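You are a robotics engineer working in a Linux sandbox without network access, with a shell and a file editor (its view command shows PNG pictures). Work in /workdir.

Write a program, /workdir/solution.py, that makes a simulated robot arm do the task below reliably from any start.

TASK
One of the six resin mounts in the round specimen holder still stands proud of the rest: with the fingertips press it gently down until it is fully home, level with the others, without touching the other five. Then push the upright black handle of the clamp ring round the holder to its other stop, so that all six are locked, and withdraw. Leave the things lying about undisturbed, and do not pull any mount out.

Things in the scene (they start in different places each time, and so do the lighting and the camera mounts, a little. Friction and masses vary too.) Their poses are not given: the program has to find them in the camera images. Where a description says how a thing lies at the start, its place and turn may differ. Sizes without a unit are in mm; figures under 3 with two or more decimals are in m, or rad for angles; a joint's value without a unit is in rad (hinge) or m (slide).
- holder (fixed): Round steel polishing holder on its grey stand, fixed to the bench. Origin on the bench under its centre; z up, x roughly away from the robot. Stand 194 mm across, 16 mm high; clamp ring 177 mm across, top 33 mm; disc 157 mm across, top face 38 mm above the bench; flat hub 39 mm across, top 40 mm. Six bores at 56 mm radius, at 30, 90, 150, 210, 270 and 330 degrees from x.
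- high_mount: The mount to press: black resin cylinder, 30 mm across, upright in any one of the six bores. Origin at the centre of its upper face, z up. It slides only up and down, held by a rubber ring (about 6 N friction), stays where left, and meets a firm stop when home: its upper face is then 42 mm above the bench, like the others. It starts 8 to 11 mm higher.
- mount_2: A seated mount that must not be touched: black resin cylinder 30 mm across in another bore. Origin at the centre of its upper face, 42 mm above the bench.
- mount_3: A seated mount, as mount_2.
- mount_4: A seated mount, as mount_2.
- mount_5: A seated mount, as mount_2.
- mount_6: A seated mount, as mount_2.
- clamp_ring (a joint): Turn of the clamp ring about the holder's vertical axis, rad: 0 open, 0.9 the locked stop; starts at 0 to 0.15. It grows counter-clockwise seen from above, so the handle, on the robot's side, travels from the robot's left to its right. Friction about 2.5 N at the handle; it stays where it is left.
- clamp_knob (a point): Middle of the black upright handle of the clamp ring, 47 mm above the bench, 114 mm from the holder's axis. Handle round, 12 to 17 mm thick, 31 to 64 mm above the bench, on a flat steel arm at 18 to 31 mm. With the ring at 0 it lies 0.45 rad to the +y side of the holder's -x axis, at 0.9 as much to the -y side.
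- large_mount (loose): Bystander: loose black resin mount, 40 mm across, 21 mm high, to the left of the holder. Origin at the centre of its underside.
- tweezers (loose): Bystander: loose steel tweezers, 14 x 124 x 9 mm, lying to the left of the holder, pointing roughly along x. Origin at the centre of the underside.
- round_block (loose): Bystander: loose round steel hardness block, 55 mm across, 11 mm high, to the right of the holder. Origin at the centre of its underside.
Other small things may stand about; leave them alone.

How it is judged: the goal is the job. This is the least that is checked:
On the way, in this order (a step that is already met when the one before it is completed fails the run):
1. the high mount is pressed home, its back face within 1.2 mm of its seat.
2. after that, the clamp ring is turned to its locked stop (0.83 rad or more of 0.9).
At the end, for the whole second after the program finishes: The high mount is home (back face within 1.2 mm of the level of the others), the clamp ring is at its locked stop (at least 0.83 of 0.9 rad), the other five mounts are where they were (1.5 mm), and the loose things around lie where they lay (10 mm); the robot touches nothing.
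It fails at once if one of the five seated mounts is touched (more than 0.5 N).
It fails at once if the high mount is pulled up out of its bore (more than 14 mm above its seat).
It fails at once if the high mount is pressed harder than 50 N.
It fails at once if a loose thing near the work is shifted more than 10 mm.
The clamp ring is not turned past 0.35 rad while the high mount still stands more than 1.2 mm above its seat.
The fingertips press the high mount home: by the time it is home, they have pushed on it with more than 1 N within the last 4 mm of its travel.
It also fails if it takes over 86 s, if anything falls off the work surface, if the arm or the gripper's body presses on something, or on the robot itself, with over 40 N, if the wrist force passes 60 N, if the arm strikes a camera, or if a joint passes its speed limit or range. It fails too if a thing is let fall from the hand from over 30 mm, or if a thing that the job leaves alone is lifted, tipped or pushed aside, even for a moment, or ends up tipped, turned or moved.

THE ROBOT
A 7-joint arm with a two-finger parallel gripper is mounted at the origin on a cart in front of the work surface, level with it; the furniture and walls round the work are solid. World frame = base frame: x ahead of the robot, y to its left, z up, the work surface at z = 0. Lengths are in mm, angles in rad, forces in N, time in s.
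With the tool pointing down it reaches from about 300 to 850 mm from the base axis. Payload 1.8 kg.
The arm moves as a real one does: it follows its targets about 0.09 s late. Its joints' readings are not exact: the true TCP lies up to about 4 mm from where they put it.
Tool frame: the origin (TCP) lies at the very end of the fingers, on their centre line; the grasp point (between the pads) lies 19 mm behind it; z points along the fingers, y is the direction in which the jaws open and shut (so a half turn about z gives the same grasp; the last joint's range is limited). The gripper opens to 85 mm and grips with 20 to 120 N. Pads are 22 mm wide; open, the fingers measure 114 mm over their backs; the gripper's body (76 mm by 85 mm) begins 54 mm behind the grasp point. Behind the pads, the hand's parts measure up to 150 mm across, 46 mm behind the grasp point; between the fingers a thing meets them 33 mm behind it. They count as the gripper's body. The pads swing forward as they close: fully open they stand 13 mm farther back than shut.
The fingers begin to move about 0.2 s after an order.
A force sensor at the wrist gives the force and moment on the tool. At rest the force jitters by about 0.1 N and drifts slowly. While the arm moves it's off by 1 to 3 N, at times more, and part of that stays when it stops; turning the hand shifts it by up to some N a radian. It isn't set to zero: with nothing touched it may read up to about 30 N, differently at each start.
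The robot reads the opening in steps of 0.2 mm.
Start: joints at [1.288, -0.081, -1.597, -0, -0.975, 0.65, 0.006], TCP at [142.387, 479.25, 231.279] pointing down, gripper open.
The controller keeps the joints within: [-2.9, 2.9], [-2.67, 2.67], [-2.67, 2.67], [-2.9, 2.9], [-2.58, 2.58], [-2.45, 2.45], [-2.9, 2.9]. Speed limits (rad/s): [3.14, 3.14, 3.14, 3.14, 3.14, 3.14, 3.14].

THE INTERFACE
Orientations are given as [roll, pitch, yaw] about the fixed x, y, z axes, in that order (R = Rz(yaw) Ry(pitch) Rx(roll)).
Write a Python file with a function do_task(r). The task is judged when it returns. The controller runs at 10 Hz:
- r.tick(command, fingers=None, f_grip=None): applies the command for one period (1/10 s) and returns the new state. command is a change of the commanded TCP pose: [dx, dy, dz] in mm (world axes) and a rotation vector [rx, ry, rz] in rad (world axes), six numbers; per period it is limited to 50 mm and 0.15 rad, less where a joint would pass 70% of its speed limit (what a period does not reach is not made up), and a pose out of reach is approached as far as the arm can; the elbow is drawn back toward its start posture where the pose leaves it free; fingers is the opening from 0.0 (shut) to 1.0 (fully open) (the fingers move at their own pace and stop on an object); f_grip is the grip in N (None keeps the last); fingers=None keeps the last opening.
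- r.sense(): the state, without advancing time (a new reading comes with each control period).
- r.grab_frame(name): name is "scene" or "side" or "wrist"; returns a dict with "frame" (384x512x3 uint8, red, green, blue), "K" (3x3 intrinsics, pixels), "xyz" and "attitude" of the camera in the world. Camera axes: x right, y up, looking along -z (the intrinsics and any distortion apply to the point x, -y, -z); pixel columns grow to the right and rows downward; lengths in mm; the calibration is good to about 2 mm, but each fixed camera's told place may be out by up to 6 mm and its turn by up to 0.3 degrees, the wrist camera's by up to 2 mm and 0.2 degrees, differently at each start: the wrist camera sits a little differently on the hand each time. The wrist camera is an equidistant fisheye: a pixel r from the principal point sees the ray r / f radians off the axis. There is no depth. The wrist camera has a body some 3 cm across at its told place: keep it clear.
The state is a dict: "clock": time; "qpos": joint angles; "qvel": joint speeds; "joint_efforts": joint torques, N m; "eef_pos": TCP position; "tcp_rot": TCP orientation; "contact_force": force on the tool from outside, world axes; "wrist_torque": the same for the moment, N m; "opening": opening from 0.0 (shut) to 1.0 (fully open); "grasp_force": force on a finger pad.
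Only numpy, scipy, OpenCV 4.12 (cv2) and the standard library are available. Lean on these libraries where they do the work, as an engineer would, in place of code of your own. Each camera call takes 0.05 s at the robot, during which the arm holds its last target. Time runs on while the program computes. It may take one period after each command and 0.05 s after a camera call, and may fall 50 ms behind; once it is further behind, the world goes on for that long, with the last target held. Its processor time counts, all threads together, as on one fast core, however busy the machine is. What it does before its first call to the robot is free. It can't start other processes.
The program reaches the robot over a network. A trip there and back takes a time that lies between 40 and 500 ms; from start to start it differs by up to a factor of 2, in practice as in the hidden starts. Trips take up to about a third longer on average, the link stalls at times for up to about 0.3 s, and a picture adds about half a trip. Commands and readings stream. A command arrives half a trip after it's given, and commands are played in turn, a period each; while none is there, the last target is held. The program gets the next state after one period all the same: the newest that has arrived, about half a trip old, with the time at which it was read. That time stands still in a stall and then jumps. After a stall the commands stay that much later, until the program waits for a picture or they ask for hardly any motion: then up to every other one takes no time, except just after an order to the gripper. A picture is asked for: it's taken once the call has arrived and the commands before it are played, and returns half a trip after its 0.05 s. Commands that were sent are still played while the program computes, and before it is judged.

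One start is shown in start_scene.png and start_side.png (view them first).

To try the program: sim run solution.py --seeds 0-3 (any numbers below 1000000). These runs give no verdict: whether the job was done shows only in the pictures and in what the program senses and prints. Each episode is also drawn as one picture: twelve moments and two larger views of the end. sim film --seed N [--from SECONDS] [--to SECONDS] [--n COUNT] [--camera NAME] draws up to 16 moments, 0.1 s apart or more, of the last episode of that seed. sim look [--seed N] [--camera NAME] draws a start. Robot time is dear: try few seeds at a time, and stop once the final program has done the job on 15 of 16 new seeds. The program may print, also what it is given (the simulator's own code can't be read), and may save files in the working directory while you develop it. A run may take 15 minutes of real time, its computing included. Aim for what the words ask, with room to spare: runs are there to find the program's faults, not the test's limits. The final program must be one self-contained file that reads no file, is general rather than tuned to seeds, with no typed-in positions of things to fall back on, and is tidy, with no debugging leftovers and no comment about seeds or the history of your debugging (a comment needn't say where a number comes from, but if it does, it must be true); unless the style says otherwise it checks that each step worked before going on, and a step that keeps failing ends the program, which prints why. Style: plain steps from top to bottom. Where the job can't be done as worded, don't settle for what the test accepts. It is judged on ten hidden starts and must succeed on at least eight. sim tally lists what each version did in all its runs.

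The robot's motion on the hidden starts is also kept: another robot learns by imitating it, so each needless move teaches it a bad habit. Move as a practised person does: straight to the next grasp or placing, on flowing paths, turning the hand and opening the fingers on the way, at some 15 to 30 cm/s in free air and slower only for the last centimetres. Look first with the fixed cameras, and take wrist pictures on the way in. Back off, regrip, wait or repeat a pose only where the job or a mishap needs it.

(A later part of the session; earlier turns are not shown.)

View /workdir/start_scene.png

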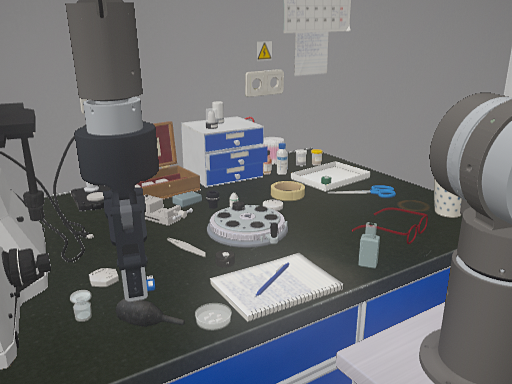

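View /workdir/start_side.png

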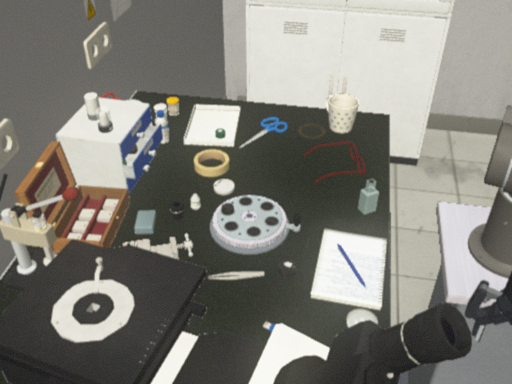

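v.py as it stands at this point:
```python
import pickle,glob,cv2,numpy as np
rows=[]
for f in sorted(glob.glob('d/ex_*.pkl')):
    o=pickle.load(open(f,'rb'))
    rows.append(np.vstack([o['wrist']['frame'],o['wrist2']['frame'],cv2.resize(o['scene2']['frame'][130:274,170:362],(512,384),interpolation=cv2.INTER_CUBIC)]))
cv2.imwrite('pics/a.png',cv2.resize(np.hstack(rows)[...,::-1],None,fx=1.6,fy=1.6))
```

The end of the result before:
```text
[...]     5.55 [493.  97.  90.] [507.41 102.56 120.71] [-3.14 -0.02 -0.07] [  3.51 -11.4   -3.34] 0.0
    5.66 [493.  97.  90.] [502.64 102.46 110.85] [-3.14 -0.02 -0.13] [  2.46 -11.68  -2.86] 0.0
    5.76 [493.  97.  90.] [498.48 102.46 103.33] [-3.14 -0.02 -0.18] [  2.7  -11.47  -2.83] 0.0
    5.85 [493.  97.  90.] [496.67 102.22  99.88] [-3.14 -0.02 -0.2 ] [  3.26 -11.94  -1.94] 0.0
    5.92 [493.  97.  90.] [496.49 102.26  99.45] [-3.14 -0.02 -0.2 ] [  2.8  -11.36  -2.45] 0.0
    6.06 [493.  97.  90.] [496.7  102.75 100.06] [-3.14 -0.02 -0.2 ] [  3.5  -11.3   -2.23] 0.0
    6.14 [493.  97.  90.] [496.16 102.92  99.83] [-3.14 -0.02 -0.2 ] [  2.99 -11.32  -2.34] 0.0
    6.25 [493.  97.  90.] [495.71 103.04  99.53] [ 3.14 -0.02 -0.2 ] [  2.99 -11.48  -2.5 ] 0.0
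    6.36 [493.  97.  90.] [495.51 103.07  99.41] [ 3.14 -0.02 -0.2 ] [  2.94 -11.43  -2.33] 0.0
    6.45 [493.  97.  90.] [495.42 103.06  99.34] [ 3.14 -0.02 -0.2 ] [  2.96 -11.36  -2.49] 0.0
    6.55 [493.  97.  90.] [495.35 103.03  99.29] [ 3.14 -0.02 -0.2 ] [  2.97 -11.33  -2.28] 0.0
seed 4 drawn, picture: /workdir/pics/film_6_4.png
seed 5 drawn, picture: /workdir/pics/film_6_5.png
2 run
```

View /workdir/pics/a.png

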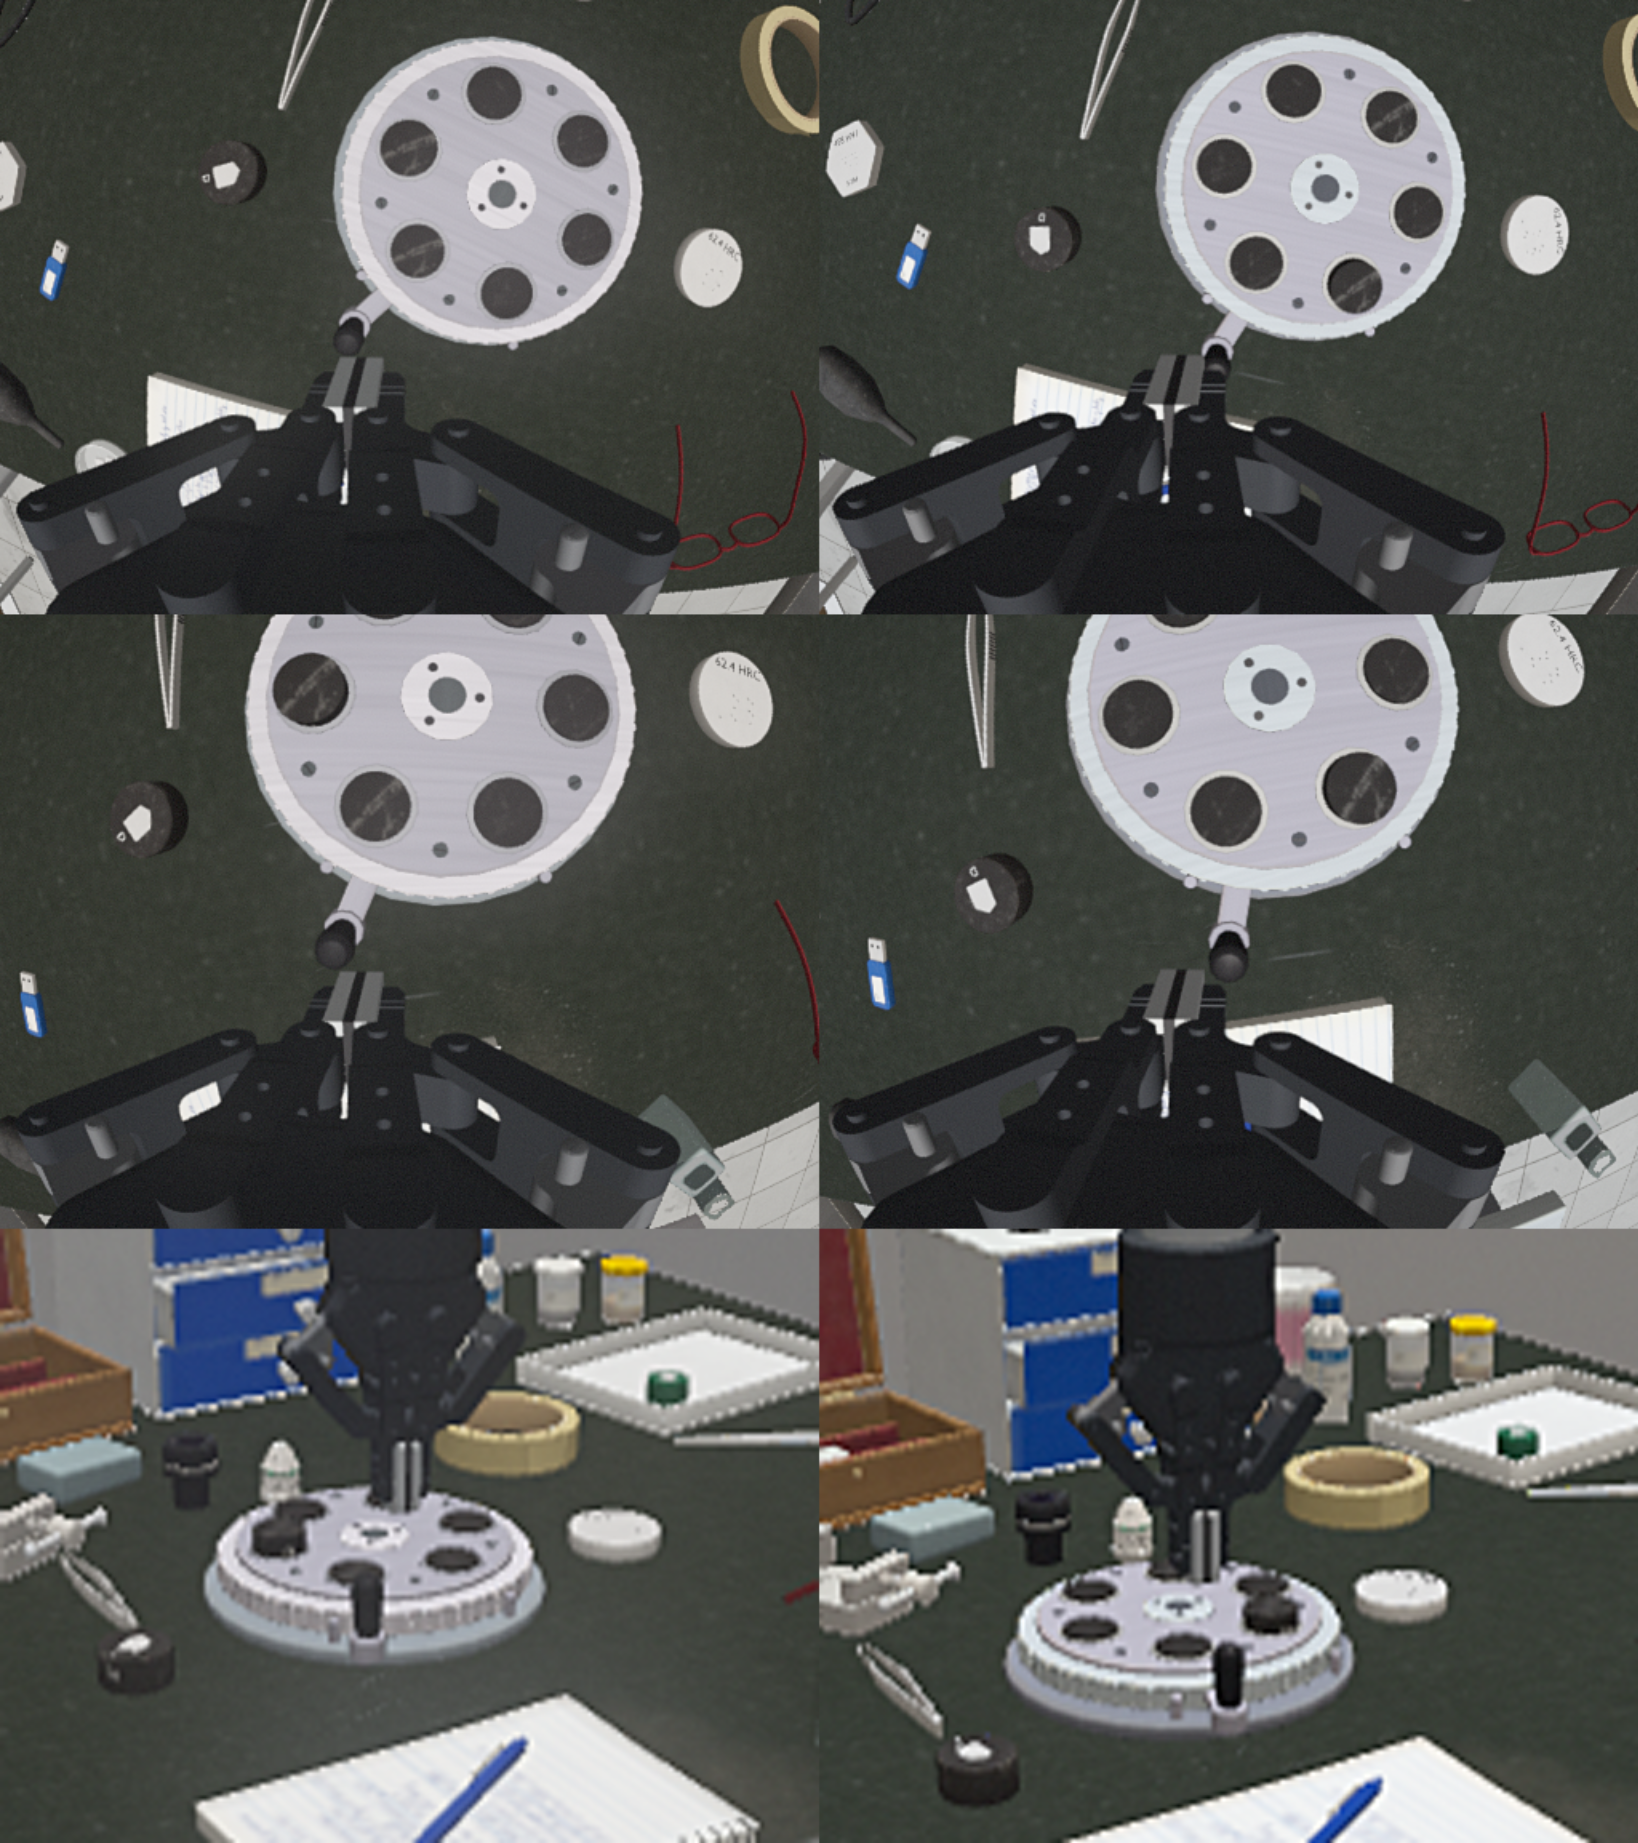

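```bash
cd /workdir; cat > solution.py <<'E'
"""Press the proud mount of the specimen holder home, then lock the clamp ring.

Lengths are in mm, angles in rad, forces in N, times in s.
"""
from collections import namedtuple

import cv2
import numpy as np
from scipy.interpolate import BPoly
from scipy.ndimage import uniform_filter1d
from scipy.optimize import least_squares
from scipy.spatial.transform import Rotation
from scipy.special import expit

# The holder.
DISC_RADIUS, DISC_TOP = 78.5, 38.0
BORE_CIRCLE = 56.0
BORE_ANGLES = np.radians(30 + 60 * np.arange(6))
MOUNT_RADIUS, MOUNT_HOME = 15.0, 42.0
HANDLE_CIRCLE, HANDLE_TOP = 114.0, 64.0
HANDLE_OPEN = np.pi - 0.45      # bearing of the handle on the holder with the ring at 0
RING_STOP = 0.9

# The robot.
PERIOD = 0.1
START_TCP = (142.387, 479.25, 231.279)   # the commanded position at the start

Holder = namedtuple("Holder", "origin yaw")


class StepFailed(Exception):
    """A step of the job did not work; the message says why."""


def radial(angle):
    """Horizontal unit vector(s) at a bearing."""
    return np.stack([np.cos(angle), np.sin(angle), np.zeros_like(angle)], axis=-1)


def up(height):
    return np.array([0.0, 0.0, height])


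# ---------------------------------------------------------------- seeing

class View:
    """One grey picture with its camera's geometry."""

    def __init__(self, r, name):
        shot = r.grab_frame(name)
        self.grey = cv2.cvtColor(shot["frame"], cv2.COLOR_RGB2GRAY).astype(np.float32)
        K = np.asarray(shot["K"])
        self.focal, self.middle = K.diagonal()[:2], K[:2, 2]
        self.place = np.asarray(shot["xyz"])
        self.axes = Rotation.from_euler("xyz", shot["attitude"]).as_matrix() * [1, -1, -1]
        self.fisheye = name == "wrist"

    def pixels(self, points):
        """Where world points appear in the picture."""
        local = (points - self.place) @ self.axes
        across, depth = local[..., :2], local[..., 2:]
        if self.fisheye:
            off_axis = np.linalg.norm(across, axis=-1, keepdims=True) + 1e-9
            return self.middle + self.focal * across / off_axis * np.arctan2(off_axis, depth)
        return self.middle + self.focal * across / depth

    def on_plane(self, pixels, z):
        """The x, y at which the pixels' rays reach the height z."""
        across = (pixels - self.middle) / self.focal
        if self.fisheye:
            angle = np.linalg.norm(across, axis=-1, keepdims=True) + 1e-9
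            across = across * np.tan(angle) / angle
        rays = np.column_stack([across, np.ones(len(across))]) @ self.axes.T
        return self.place[:2] + rays[:, :2] * (z - self.place[2]) / rays[:, 2:]

    def brightness(self, grid):
        """The picture sampled at a two-dimensional grid of world points."""
        return cv2.remap(self.grey, self.pixels(grid).astype(np.float32), None, cv2.INTER_LINEAR)


def search_holder(view):
    """Search a plan view of the arm's reach for six dark spots on a bright disc."""
    cell, half = 3.0, 26
    x, y = np.meshgrid(np.arange(220, 930, cell), np.arange(-450, 450, cell))
    plan = view.brightness(np.dstack([x, y, np.full_like(x, MOUNT_HOME)]))
    v, u = np.mgrid[-half:half + 1, -half:half + 1] * cell
    disc = (np.hypot(u, v) < DISC_RADIUS).astype(np.float32)
    matches = []
    for yaw in np.radians(np.arange(-30, 30, 7.5)):
        pattern = disc.copy()
        for bore in BORE_CIRCLE * radial(BORE_ANGLES + yaw):
            pattern[np.hypot(u - bore[0], v - bore[1]) < MOUNT_RADIUS + 1] = 0
        scores = cv2.matchTemplate(plan, pattern, cv2.TM_CCOEFF_NORMED, mask=disc)
        scores[~(np.abs(scores) < 1)] = 0       # blank patches have no correlation
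        _, score, _, (column, row) = cv2.minMaxLoc(scores)
        matches.append((score, x[0, column + half], y[row + half, 0], yaw))
    score, x, y, yaw = max(matches)
    if score < 0.55:
        raise StepFailed(f"the holder is not to be seen (best match {score:.2f})")
    return Holder(np.array([x, y, 0.0]), yaw)


def fit_mounts(view, guess, rises=None):
    """Fit the six mounts' silhouettes to a picture; return the holder and their rises.

    An oblique view yields how far each mount rises above its seat. With the rises
    given, a view from above yields the height of the holder in their place.
    """
    rim = view.pixels(guess.origin + up(DISC_TOP) + DISC_RADIUS * radial(np.arange(0, 6.3, 0.2)))
    low = np.maximum(rim.min(axis=0), 0).astype(int)
    high = np.minimum(rim.max(axis=0), view.grey.shape[::-1]).astype(int)
    stride = 2 if view.fisheye else 1
    pixels = np.mgrid[low[0]:high[0]:stride, low[1]:high[1]:stride].reshape(2, -1).T
    from_axis = np.linalg.norm(view.on_plane(pixels, DISC_TOP) - guess.origin[:2], axis=1)
    pixels = pixels[(from_axis > 22) & (from_axis < DISC_RADIUS + 3)]
    if len(pixels) < 300:
        raise StepFailed("the holder is outside the picture")
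    seen = view.grey[pixels[:, 1], pixels[:, 0]]
    dark, bright = np.percentile(seen, [10, 75])

    # Points of the plane are complex numbers here.
    def hits(shift, z):
        return (view.on_plane(pixels + shift, z) @ [1, 1j])[:, None]

    foot = hits((0, 0), DISC_TOP)
    slant = hits((0, 0), DISC_TOP + 1) - foot
    per_column, per_row = hits((1, 0), DISC_TOP) - foot, hits((0, 1), DISC_TOP) - foot

    def unpack(p):
        if rises is None:
            return Holder(np.array([p[0], p[1], 0.0]), p[2]), p[5:]
        return Holder(p[[0, 1, 5]], p[2]), rises

    def mismatch(p):
        ((x, y, z), yaw), rise = unpack(p)
        gap = foot + slant * z - (x + 1j * y + BORE_CIRCLE * np.exp(1j * (BORE_ANGLES + yaw)))
        gap = gap + slant * np.clip(-(gap / slant).real, 0, MOUNT_HOME - DISC_TOP + rise)
        gap = np.take_along_axis(gap, np.abs(gap).argmin(axis=1)[:, None], axis=1)
        normal = gap / np.abs(gap)
        blur = 0.4 * np.hypot((per_column / normal).real, (per_row / normal).real)
        drawn = p[3] + (p[4] - p[3]) * expit((np.abs(gap) - MOUNT_RADIUS) / blur)
        return (drawn[:, 0] - seen) / max(bright - dark, 1.0)

    start = np.r_[guess.origin[:2], guess.yaw, dark, bright, [2.0] * 6 if rises is None else 0.0]
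    fit = least_squares(mismatch, start, loss="soft_l1", f_scale=0.2, x_scale="jac",
                        ftol=1e-4, max_nfev=40)
    misfit = np.mean(np.abs(fit.fun) > 0.5)
    if misfit > 0.08:
        raise StepFailed(f"the six mounts do not fit the picture ({misfit:.0%} of it differs)")
    return unpack(fit.x)


def handle_bearing(view, holder):
    """Bearing, from the holder's axis, of the bright steel arm that carries the handle."""
    step, arm_height, arm_span = 0.004, 26.0, 0.13
    bearings = np.pi + np.arange(-1.3, 1.3, step)
    radii = np.arange(101.0, 106.0)[:, None, None]      # outside the stand and its stop pins
    profile = view.brightness(holder.origin + up(arm_height) + radii * radial(bearings)).mean(axis=0)
    peak = uniform_filter1d(profile, int(arm_span / step)).argmax()
    bench, steel = np.median(profile), profile[peak]
    arm = (profile > (bench + steel) / 2) & (np.abs(bearings - bearings[peak]) < arm_span)
    print('   arm', bench, steel, arm.sum()*step)
    return bearings[arm].mean()
E
cat > t.py <<'E'
from solution import *
import glob,pickle,time
np.set_printoptions(precision=2,suppress=True,linewidth=200)
class R:
    def __init__(s,o): s.o=o
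    def grab_frame(s,n): return s.o[n]
for f in sorted(glob.glob('d/start*.pkl')+glob.glob('d/ex*.pkl')):
    o=pickle.load(open(f,'rb'));r=R(o);print(f)
    for n in ['scene','side']:
        v=View(r,n);g=search_holder(v);t=time.process_time();h,ri=fit_mounts(v,g);print(' ',n,h.origin,round(h.yaw,3),ri,round(time.process_time()-t,3))
    if 'wrist2' in o:
        ri=np.where(ri==ri.max(),ri,0)
        for w in ['wrist','wrist2']:
            v=View(R({'wrist':o[w]}),'wrist');t=time.process_time();h2,_=fit_mounts(v,h,ri);print(' ',w,h2.origin,round(h2.yaw,3),time.process_time()-t,handle_bearing(v,h2)-h2.yaw-HANDLE_OPEN)
E
python3 t.py
```

```text
d/ex_421632.pkl
  scene [608.01  11.06   0.  ] -0.246 [-1.27  8.53 -1.69 -1.64 -1.77 -0.49] 0.044
  side [608.36  12.64   0.  ] -0.249 [-2.07  8.   -1.84 -1.81 -2.7  -2.94] 0.561
   arm 66.81787 183.9957 0.128
  wrist [608.58   8.62  -1.62] -0.24 0.4148230099999999 0.07238184777581802
   arm 66.77763 181.125 0.124
  wrist2 [608.3    9.81  -1.05] -0.24 0.2552986269999997 0.07423854318370138
d/ex_443628.pkl
  scene [602.42  52.24   0.  ] -0.005 [-2.35 -2.38 -2.27  7.33 -1.87 -1.31] 0.075
  side [594.44  54.33   0.  ] -0.01 [-2.99 -2.66 -2.74  5.06 -3.26 -3.22] 0.561
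   arm 60.422363 187.16837 0.128
  wrist [597.02  48.95  -0.91] -0.003 0.42571160500000005 0.1033126731678844
   arm 59.68633 187.21191 0.128
  wrist2 [596.39  49.52  -0.24] -0.003 0.38103018799999955 0.10276919373654136
d/start_413699.pkl
  scene [611.54  38.55   0.  ] 0.131 [ 7.32 -2.15 -2.21 -2.01 -1.42 -0.94] 0.077
  side [604.48  33.35   0.  ] 0.122 [ 7.88 -2.39 -2.03 -1.66 -1.78 -1.62] 0.123
d/start_414085.pkl
  scene [579.89 -51.57   0.  ] -0.223 [-1.53 -1.58 -1.48 -1.82 -2.25  2.91] 0.064
  side [586.38 -38.59   0.  ] -0.222 [-2.2  -1.63 -1.7  -2.08 -2.89  7.86] 0.061
d/start_431667.pkl
  scene [602.81  38.08   0.  ] 0.441 [-2.21  7.3  -2.13 -2.63 -2.88 -1.95] 0.084
  side [604.41  31.11   0.  ] 0.439 [-2.02  7.33 -1.66 -2.05 -2.31 -2.21] 0.639
d/start_436746.pkl
  scene [554.5   13.16   0.  ] -0.19 [-1.83 -1.83 -1.84 -2.22 -2.56  2.51] 0.085
  side [573.7   14.52   0.  ] -0.19 [-1.77 -1.65 -2.04 -2.59 -3.    7.12] 0.376
```

```bash
cd /workdir; cp solution.py s0.py
python3 - <<'E'
s=open('solution.py').read()
s=s.replace("""        self.grey = cv2.cvtColor(shot["frame"], cv2.COLOR_RGB2GRAY).astype(np.float32)
""","""        self.grey = cv2.cvtColor(shot["frame"], cv2.COLOR_RGB2GRAY).astype(np.float32)
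""")
s=s.replace("p[2]), p[5:]","p[2]), p[6:]").replace("p[[0, 1, 5]]","p[[0, 1, 6]]")
s=s.replace("        drawn = p[3] + (p[4] - p[3]) * expit((np.abs(gap) - MOUNT_RADIUS) / blur)","        resin, steel, glare = p[3:6]        # glare: bright areas spread into dark ones\n        drawn = resin + (steel - resin) * expit((np.abs(gap) - MOUNT_RADIUS) / blur + glare)")
s=s.replace("    start = np.r_[guess.origin[:2], guess.yaw, dark, bright, [2.0] * 6 if rises is None else 0.0]","    heights = [2.0] * 6 if rises is None else [0.0]\n    start = np.r_[guess.origin[:2], guess.yaw, dark, bright, 0.0, heights]")
s=s.replace('''f_scale=0.2, x_scale="jac",
                        ftol=1e-4, max_nfev=40)''','''f_scale=0.3, x_scale="jac",
                        ftol=1e-3, max_nfev=25)''')
open('solution.py','w').write(s)
E
OPENBLAS_NUM_THREADS=1 python3 t.py
```

```text
d/ex_421632.pkl
  scene [607.84  11.18   0.  ] -0.245 [-1.12  8.67 -1.55 -1.51 -1.65 -0.39] 0.022
  side [608.46  12.1    0.  ] -0.249 [-2.99  7.05 -2.78 -2.73 -3.6  -4.02] 0.027
   arm 66.782616 182.33926 0.128
  wrist [608.57   8.72  -1.06] -0.241 0.03972692599999994 0.07312386835647322
   arm 66.72783 179.18379 0.128
  wrist2 [608.22   9.82  -0.73] -0.241 0.04998977799999993 0.07263873223193462
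d/ex_443628.pkl
  scene [601.88  52.61   0.  ] -0.006 [-1.82 -1.88 -1.76  7.84 -1.3  -0.75] 0.021
  side [594.38  54.71   0.  ] -0.01 [-2.27 -1.92 -2.03  5.76 -2.57 -2.51] 0.023
   arm 60.418655 183.26562 0.128
  wrist [597.04  49.23  -0.05] -0.004 0.0671015359999999 0.10398319905586373
   arm 59.637207 185.07462 0.128
  wrist2 [596.38  49.73  -0.03] -0.003 0.08665135300000004 0.1027817437963292
d/start_413699.pkl
  scene [610.94  38.92   0.  ] 0.131 [ 8.04 -1.6  -1.65 -1.44 -0.83 -0.35] 0.021
  side [604.5   33.25   0.  ] 0.122 [ 7.71 -2.58 -2.22 -1.84 -1.96 -1.8 ] 0.022
d/start_414085.pkl
  scene [581.37 -52.7    0.  ] -0.221 [-2.9  -3.01 -2.94 -3.33 -4.1   1.63] 0.026
  side [586.51 -39.36   0.  ] -0.221 [-3.4  -2.86 -2.93 -3.3  -4.28  6.53] 0.025
d/start_431667.pkl
  scene [602.32  38.38   0.  ] 0.441 [-1.77  7.66 -1.7  -2.21 -2.44 -1.29] 0.019
  side [604.47  30.76   0.  ] 0.439 [-2.67  6.67 -2.3  -2.67 -2.93 -2.85] 0.031
d/start_436746.pkl
  scene [554.81  12.91   0.  ] -0.19 [-2.14 -2.18 -2.19 -2.61 -2.94  2.02] 0.022
  side [573.81  13.53   0.  ] -0.189 [-3.29 -3.26 -3.71 -4.34 -4.57  5.53] 0.026
```

```bash
cd /workdir; cp s0.py solution.py
python3 - <<'E'
s=open('solution.py').read()
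s=s.replace('''f_scale=0.2, x_scale="jac",
                        ftol=1e-4, max_nfev=40)''','''f_scale=0.3, x_scale="jac",
                        ftol=1e-3, max_nfev=25)''')
s=s.replace("""    print('   arm', bench, steel, arm.sum()*step)
""","""    if steel < 1.4 * bench or not 0.6 < arm.sum() * step / arm_span < 1.6:
        raise StepFailed("the handle's arm is not to be seen")
""")
s=s.replace('''START_TCP = (142.387, 479.25, 231.279)   # the commanded position at the start
''','''START_TCP = (142.387, 479.25, 231.279)   # the commanded position at the start
CRUISE, ACCELERATION = 270.0, 550.0
''')
s+='''

def survey(view):
    """Return the holder, the proud mount's bore and its rise, from a fixed camera."""
    holder, rises = fit_mounts(view, search_holder(view))
    rises = rises - np.median(rises)
    runner_up, bore = np.argsort(rises)[-2:]
    if rises[bore] - rises[runner_up] < 3:
        raise StepFailed(f"no mount stands clearly proud (rises {rises.round(1)} mm)")
    return holder, bore, np.clip(rises[bore], 8, 11)


# ---------------------------------------------------------------- moving

class Arm:
    """Keeps the commanded pose (x, y, z, yaw) of the shut hand, pointing down."""

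    def __init__(self, r):
        self.r = r
        self.states = [r.sense()]
        self.pose = np.r_[START_TCP, self.states[0]["tcp_rot"][2]]

    @property
    def tip(self):
        return np.asarray(self.states[-1]["eef_pos"])

    def force(self, readings=1):
        return np.median([state["contact_force"] for state in self.states[-readings:]], axis=0)

    def step(self, pose):
        dx, dy, dz, turn = pose - self.pose
        self.states.append(self.r.tick([dx, dy, dz, 0.0, 0.0, turn], fingers=0.0, f_grip=40.0))
        self.pose = pose

    def glide(self, *poses, end_speed=0.0):
        """Flow to the last pose along a Bezier curve shaped by the ones before it."""
        curve = BPoly(np.array([self.pose, *poses])[:, None], [0, 1])(np.linspace(0, 1, 400))
        pieces = np.linalg.norm(np.diff(curve, axis=0) * [1, 1, 1, 120], axis=1)
        gone = np.r_[0, np.cumsum(pieces)]
        speed = np.sqrt(np.minimum(2 * ACCELERATION * gone,
                                   2 * ACCELERATION * (gone[-1] - gone) + end_speed ** 2))
        speed = np.minimum(speed, CRUISE)
        times = np.r_[0, np.cumsum(2 * pieces / (speed[1:] + speed[:-1]))]
        for t in np.linspace(0, times[-1], int(np.ceil(times[-1] / PERIOD)) + 1)[1:]:
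            self.step(np.array([np.interp(t, times, axis) for axis in curve.T]))
'''
open('solution.py','w').write(s)
E
cp solution.py ex2.py; cat >> ex2.py <<'E'
def do_task(r):
    np.set_printoptions(precision=2,suppress=True,linewidth=200)
    arm=Arm(r)
    h,b,rise=survey(View(r,'side'))
    arm.glide(np.r_[h.origin+[-75,60,165],0.15])
    v=View(r,'wrist');h,_=fit_mounts(v,h,rise*np.eye(6)[b]);be=handle_bearing(v,h);print(h,b,rise,be-h.yaw-HANDLE_OPEN)
    seat=h.origin+56*radial(BORE_ANGLES[b]+h.yaw)+up(42);yaw=be-np.pi
    arm.glide(np.r_[seat+up(70),yaw],np.r_[seat+up(rise+8),yaw],end_speed=15)
    f0=None
    def log(): print('%.2f'%arm.states[-1]['clock'],round(arm.pose[2]-seat[2],2),arm.tip-seat,arm.force()-f0,arm.states[-1]['tcp_rot'],round(arm.states[-1]['opening'],3))
    while arm.pose[2]>seat[2]-10:
        if arm.tip[2]>seat[2]+rise+4: f0=arm.force(4)
        arm.step(arm.pose-[0,0,1.0 if arm.pose[2]>seat[2]+5 else .3,0]);log()
        if (arm.force()-f0)[2]>15: break
    for i in range(12): arm.step(arm.pose);log()
    def hp(a,gap,z): return np.r_[h.origin+114*radial(a)-gap*radial(a+np.pi/2)+up(z),a-np.pi]
    arm.glide(arm.pose+[0,0,70,0],hp(be,34,120),hp(be,34,46))
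    stop=h.yaw+HANDLE_OPEN+.9
    f0=arm.force(4)
    for g in np.linspace(34,20,6)[1:]: arm.step(hp(be,g,46))
    a=be
    while a<stop+.12:
        a+=(4 if a<stop-.09 else .5)/114
        arm.step(hp(a,20,46))
        d=arm.tip-h.origin;am=np.arctan2(d[1],d[0])%(2*np.pi)+np.arctan(20/114)
        f=arm.force()-f0;ft=-f@radial(am+np.pi/2)
        print('%.2f cmd %.1f meas %.1f r %.1f z %.1f ft %.1f fr %.1f fz %.1f'%(arm.states[-1]['clock'],(a-stop)*114,(am-stop)*114,np.hypot(*d[:2]),d[2],ft,f@radial(am),f[2]))
        if ft>9: break
    for i in range(8): arm.step(arm.pose);print(arm.tip,arm.force()-f0)
    cv2.imwrite('pics/w1.png',r.grab_frame('wrist')['frame'][...,::-1])
    arm.glide(hp(a,35,50),hp(a,35,130))
    v=View(r,'wrist');print(handle_bearing(v,h)-h.yaw-HANDLE_OPEN)
    cv2.imwrite('pics/a.png',cv2.resize(np.hstack([cv2.imread('pics/w1.png'),r.grab_frame('wrist')['frame'][...,::-1]]),None,fx=1.8,fy=1.8))
E
sim run ex2.py --seeds 4
```

View /workdir/pics/a.png

```text
seed 4: ran (20.55 s, 0.05 s of it while the program computed)
  peaks (forces smoothed over 0.04 s; joint_speed as a share of its limit): {'wrist_N': 22.99, 'joint_speed': 0.38}
  printed:
    Holder(origin=array([608.72,   8.76,  -1.86]), yaw=np.float64(-0.2401868822926004)) 1 9.961827946061423 0.07018688229260128
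    5.06 16.96 [-20.45   2.11  66.86] [ 0.25  0.63 -1.14] [ 3.14  0.   -0.44] 0.0
    5.17 15.96 [-11.03   0.65  49.46] [ 0.91 -0.39 -1.02] [ 3.14  0.01 -0.54] 0.0
    5.28 14.96 [-5.19 -0.09 34.14] [-0.01 -1.07  0.4 ] [ 3.14  0.01 -0.59] 0.0
    5.38 13.96 [-2.87 -0.29 23.64] [-1.    0.1  -0.19] [ 3.14  0.01 -0.61] 0.0
    5.46 12.96 [-0.02 -0.04 20.37] [ 0.16 -0.75  0.26] [ 3.14  0.   -0.62] 0.0
    5.53 11.96 [ 2.15  0.24 20.1 ] [ 0.18 -0.1   0.09] [-3.14 -0.   -0.62] 0.0
    5.67 10.96 [ 2.86  0.27 19.82] [-0.13  0.13  0.69] [-3.14 -0.   -0.62] 0.0
    5.75 9.96 [ 2.25  0.25 18.42] [-0.02  0.29  0.51] [-3.14 -0.   -0.62] 0.0
    5.86 8.96 [ 0.82  0.06 15.79] [-0.05 -0.34  0.07] [-3.14 -0.   -0.62] 0.0
    5.97 7.96 [ 0.43  0.02 14.12] [-0.13 -0.21 -0.21] [-3.14 -0.   -0.62] 0.0
    6.08 6.96 [ 0.3   0.03 12.84] [ 0.15  0.05 -0.3 ] [-3.14 -0.   -0.62] 0.0
    6.17 5.96 [ 0.17 -0.01 11.69] [ 0.11  0.15 -0.39] [-3.14 -0.   -0.62] 0.0
    6.26 4.96 [ 0.2  -0.02 11.37] [-0.6  -0.08  5.12] [ 3.14 -0.   -0.62] 0.0
    6.35 4.66 [ 0.21 -0.02 11.07] [-1.9  -0.51  5.96] [ 3.14  0.   -0.62] 0.0
    6.46 4.36 [ 0.21 -0.01  9.68] [-1.6   0.07  5.37] [ 3.14 -0.   -0.62] 0.0
    6.57 4.06 [ 0.21 -0.01  8.6 ] [-1.53  0.35  5.91] [ 3.14 -0.   -0.62] 0.0
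    6.67 3.76 [ 0.2  -0.01  7.51] [-1.21 -0.24  5.56] [ 3.14 -0.   -0.62] 0.0
    6.78 3.46 [ 0.2  -0.01  6.5 ] [-1.3   0.02  5.5 ] [ 3.14 -0.   -0.62] 0.0
    6.87 3.16 [ 0.2  -0.01  5.53] [-1.02 -0.1   5.32] [ 3.14 -0.   -0.62] 0.0
    6.97 2.86 [ 0.2  -0.01  5.07] [-1.02 -0.42  5.35] [ 3.14 -0.   -0.62] 0.0
    7.07 2.56 [ 0.2  -0.01  4.88] [-1.35 -0.26  5.49] [ 3.14 -0.   -0.62] 0.0
    7.16 2.26 [ 0.2  -0.01  4.61] [-1.1  -0.17  5.46] [ 3.14 -0.   -0.62] 0.0
    7.26 1.96 [ 0.2  -0.01  4.31] [-1.02 -0.03  5.63] [ 3.14 -0.   -0.62] 0.0
    7.33 1.66 [ 0.2  -0.01  4.09] [-0.77  0.05  5.55] [ 3.14 -0.   -0.62] 0.0
    7.47 1.36 [ 0.2  -0.01  3.66] [-1.07  0.09  5.35] [ 3.14 -0.   -0.62] 0.0
    7.57 1.06 [ 0.2  -0.01  3.39] [-1.24  0.13  5.31] [ 3.14 -0.   -0.62] 0.0
    7.67 0.76 [ 0.2  -0.01  3.1 ] [-1.24  0.13  4.92] [ 3.14 -0.   -0.62] 0.0
    7.75 0.46 [ 0.2  -0.01  2.85] [-1.09  0.18  4.88] [ 3.14 -0.   -0.62] 0.0
    7.83 0.16 [ 0.2  -0.01  2.63] [-0.83  0.15  4.91] [ 3.14 -0.   -0.62] 0.0
    7.97 -0.14 [ 0.2  -0.01  2.21] [-1.09  0.46  5.01] [ 3.14 -0.   -0.62] 0.0
    8.07 -0.44 [ 0.2  -0.01  1.9 ] [-1.14  0.35  4.96] [ 3.14 -0.   -0.62] 0.0
    8.18 -0.74 [ 0.2  -0.01  1.57] [-1.25  0.32  5.01] [ 3.14 -0.   -0.62] 0.0
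    8.27 -1.04 [ 0.2  -0.01  1.39] [-1.29  0.78  4.85] [ 3.14  0.   -0.62] 0.0
    8.36 -1.34 [ 0.2  -0.01  1.38] [-1.62  0.72  7.39] [ 3.14  0.   -0.62] 0.0
    8.47 -1.64 [ 0.21 -0.01  1.37] [-1.92  0.64  8.64] [ 3.14  0.   -0.62] 0.0
    8.57 -1.94 [ 0.21 -0.    1.35] [-2.23  0.56  9.81] [ 3.14  0.   -0.62] 0.0
    8.67 -2.24 [ 0.22 -0.    1.35] [-2.49  0.48 11.06] [ 3.14  0.   -0.62] 0.0
    8.78 -2.54 [ 0.22 -0.    1.33] [-2.79  0.43 12.42] [ 3.14  0.   -0.62] 0.0
    8.85 -2.84 [ 0.22 -0.    1.32] [-3.11  0.43 13.27] [ 3.14  0.   -0.62] 0.0
    8.97 -3.14 [ 0.22 -0.    1.31] [-3.45  0.22 14.93] [ 3.14  0.   -0.62] 0.0
    9.07 -3.44 [ 0.23 -0.    1.29] [-3.69  0.26 16.07] [ 3.14  0.   -0.62] 0.0
    9.18 -3.44 [ 0.23 -0.    1.28] [-4.26  0.3  17.56] [ 3.14  0.   -0.62] 0.0
    9.27 -3.44 [0.24 0.   1.27] [-4.54  0.26 18.7 ] [ 3.14  0.   -0.62] 0.0
    9.37 -3.44 [0.24 0.   1.26] [-4.9   0.22 19.95] [ 3.14  0.   -0.62] 0.0
    9.47 -3.44 [0.24 0.   1.25] [-5.16  0.19 21.37] [ 3.14  0.   -0.62] 0.0
    9.57 -3.44 [0.25 0.   1.24] [-5.5   0.08 22.1 ] [ 3.14  0.   -0.62] 0.0
    9.66 -3.44 [0.25 0.01 1.24] [-5.42  0.1  22.21] [ 3.14  0.   -0.62] 0.0
    9.78 -3.44 [0.25 0.   1.24] [-5.48  0.06 22.09] [ 3.14  0.   -0.62] 0.0
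    9.87 -3.44 [0.25 0.01 1.24] [-5.41  0.02 22.24] [ 3.14  0.   -0.62] 0.0
    9.97 -3.44 [0.25 0.   1.24] [-5.48  0.11 22.2 ] [ 3.14  0.   -0.62] 0.0
    10.07 -3.44 [0.25 0.   1.24] [-5.55  0.02 22.07] [ 3.14  0.   -0.62] 0.0
    10.18 -3.44 [0.25 0.01 1.24] [-5.47  0.03 22.18] [ 3.14  0.   -0.62] 0.0
    10.28 -3.44 [0.25 0.   1.24] [-5.72  0.19 22.23] [ 3.14  0.   -0.62] 0.0
    11.96 cmd -90.6 meas -106.0 r 118.5 z 45.0 ft 0.4 fr 0.1 fz -1.1
    12.06 cmd -86.6 meas -103.0 r 119.1 z 44.0 ft -0.3 fr 0.7 fz -1.9
    12.18 cmd -82.6 meas -101.3 r 116.9 z 45.5 ft 0.3 fr 0.8 fz -1.4
    12.28 cmd -78.6 meas -97.8 r 116.1 z 46.0 ft 0.1 fr 0.4 fz -1.5
    12.38 cmd -74.6 meas -95.2 r 115.9 z 46.0 ft 2.9 fr 1.6 fz -1.7
    12.47 cmd -70.6 meas -90.5 r 115.8 z 46.0 ft 2.1 fr 1.6 fz -2.2
    12.56 cmd -66.6 meas -87.2 r 115.8 z 46.0 ft 2.0 fr 1.8 fz -2.7
    12.68 cmd -62.6 meas -82.4 r 115.7 z 46.1 ft 2.8 fr 1.8 fz -2.6
    12.77 cmd -58.6 meas -78.6 r 115.7 z 46.1 ft 2.6 fr 1.5 fz -2.4
    12.88 cmd -54.6 meas -74.3 r 115.7 z 46.1 ft 2.7 fr 1.8 fz -2.6
    12.97 cmd -50.6 meas -70.2 r 115.7 z 46.1 ft 2.5 fr 1.6 fz -2.3
    13.07 cmd -46.6 meas -66.5 r 115.7 z 46.1 ft 2.6 fr 1.8 fz -2.5
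    13.18 cmd -42.6 meas -62.1 r 115.7 z 46.1 ft 2.7 fr 1.3 fz -3.1
    13.28 cmd -38.6 meas -58.1 r 115.8 z 46.1 ft 2.7 fr 1.8 fz -2.6
    13.36 cmd -34.6 meas -54.7 r 115.8 z 46.1 ft 2.5 fr 2.2 fz -2.9
    13.47 cmd -30.6 meas -50.0 r 115.8 z 46.1 ft 2.4 fr 1.3 fz -2.7
    13.57 cmd -26.6 meas -46.0 r 115.8 z 46.1 ft 2.8 fr 1.5 fz -3.0
    13.68 cmd -22.6 meas -42.0 r 115.8 z 46.1 ft 2.9 fr 2.0 fz -2.7
    13.75 cmd -18.6 meas -39.0 r 115.8 z 46.1 ft 1.7 fr 1.5 fz -3.1
    13.87 cmd -14.6 meas -34.3 r 115.8 z 46.1 ft 2.3 fr 1.5 fz -3.6
    13.93 cmd -10.6 meas -31.6 r 115.8 z 46.1 ft 2.3 fr 1.5 fz -3.0
    14.05 cmd -6.6 meas -26.9 r 115.8 z 46.1 ft 2.7 fr 1.4 fz -2.9
    14.16 cmd -6.1 meas -22.6 r 115.8 z 46.1 ft 2.9 fr 0.9 fz -3.0
    14.28 cmd -5.6 meas -17.9 r 115.8 z 46.1 ft 2.2 fr 1.5 fz -3.1
    14.36 cmd -5.1 meas -14.6 r 115.9 z 46.1 ft 2.3 fr 1.3 fz -2.7
    14.47 cmd -4.6 meas -9.9 r 115.9 z 46.1 ft 2.0 fr 1.2 fz -2.0
    14.53 cmd -4.1 meas -7.6 r 115.8 z 46.1 ft 1.5 fr 1.1 fz -2.1
    14.68 cmd -3.6 meas -6.4 r 115.8 z 46.1 ft 2.6 fr 1.2 fz -2.6
    14.76 cmd -3.1 meas -6.0 r 115.8 z 46.1 ft 2.0 fr 1.1 fz -2.5
    14.87 cmd -2.6 meas -5.4 r 115.8 z 46.1 ft 2.3 fr 1.0 fz -2.6
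    14.95 cmd -2.1 meas -4.9 r 115.8 z 46.1 ft 2.0 fr 1.2 fz -2.7
    15.07 cmd -1.6 meas -4.3 r 115.8 z 46.1 ft 1.8 fr 1.3 fz -2.7
    15.17 cmd -1.1 meas -3.7 r 115.8 z 46.1 ft 2.0 fr 1.2 fz -2.7
    15.25 cmd -0.6 meas -3.4 r 115.8 z 46.1 ft 3.0 fr 0.9 fz -2.8
    15.36 cmd -0.1 meas -3.3 r 115.9 z 46.1 ft 4.6 fr 0.9 fz -2.5
    15.47 cmd 0.4 meas -3.2 r 115.9 z 46.1 ft 7.0 fr 0.8 fz -2.2
    15.57 cmd 0.9 meas -3.1 r 116.0 z 46.1 ft 8.0 fr 0.7 fz -2.0
    15.67 cmd 1.4 meas -3.0 r 116.1 z 46.1 ft 9.6 fr 0.4 fz -1.8
    [492.6    7.54  44.2 ] [-2.6  11.08 -1.35]
    [492.55   7.47  44.2 ] [-2.81 12.23 -1.1 ]
    [492.49   7.38  44.19] [-3.14 14.27 -1.41]
    [492.45   7.34  44.19] [-3.17 15.05 -1.24]
    [492.39   7.27  44.19] [-3.6  16.48 -0.85]
    [492.39   7.27  44.19] [-3.65 16.38 -1.11]
    [492.39   7.27  44.19] [-3.69 16.38 -1.07]
    [492.39   7.27  44.19] [-3.66 16.33 -0.94]
    0.8921868822926018
seed 4 drawn, picture: /workdir/pics/film_7_4.png
1 run
```

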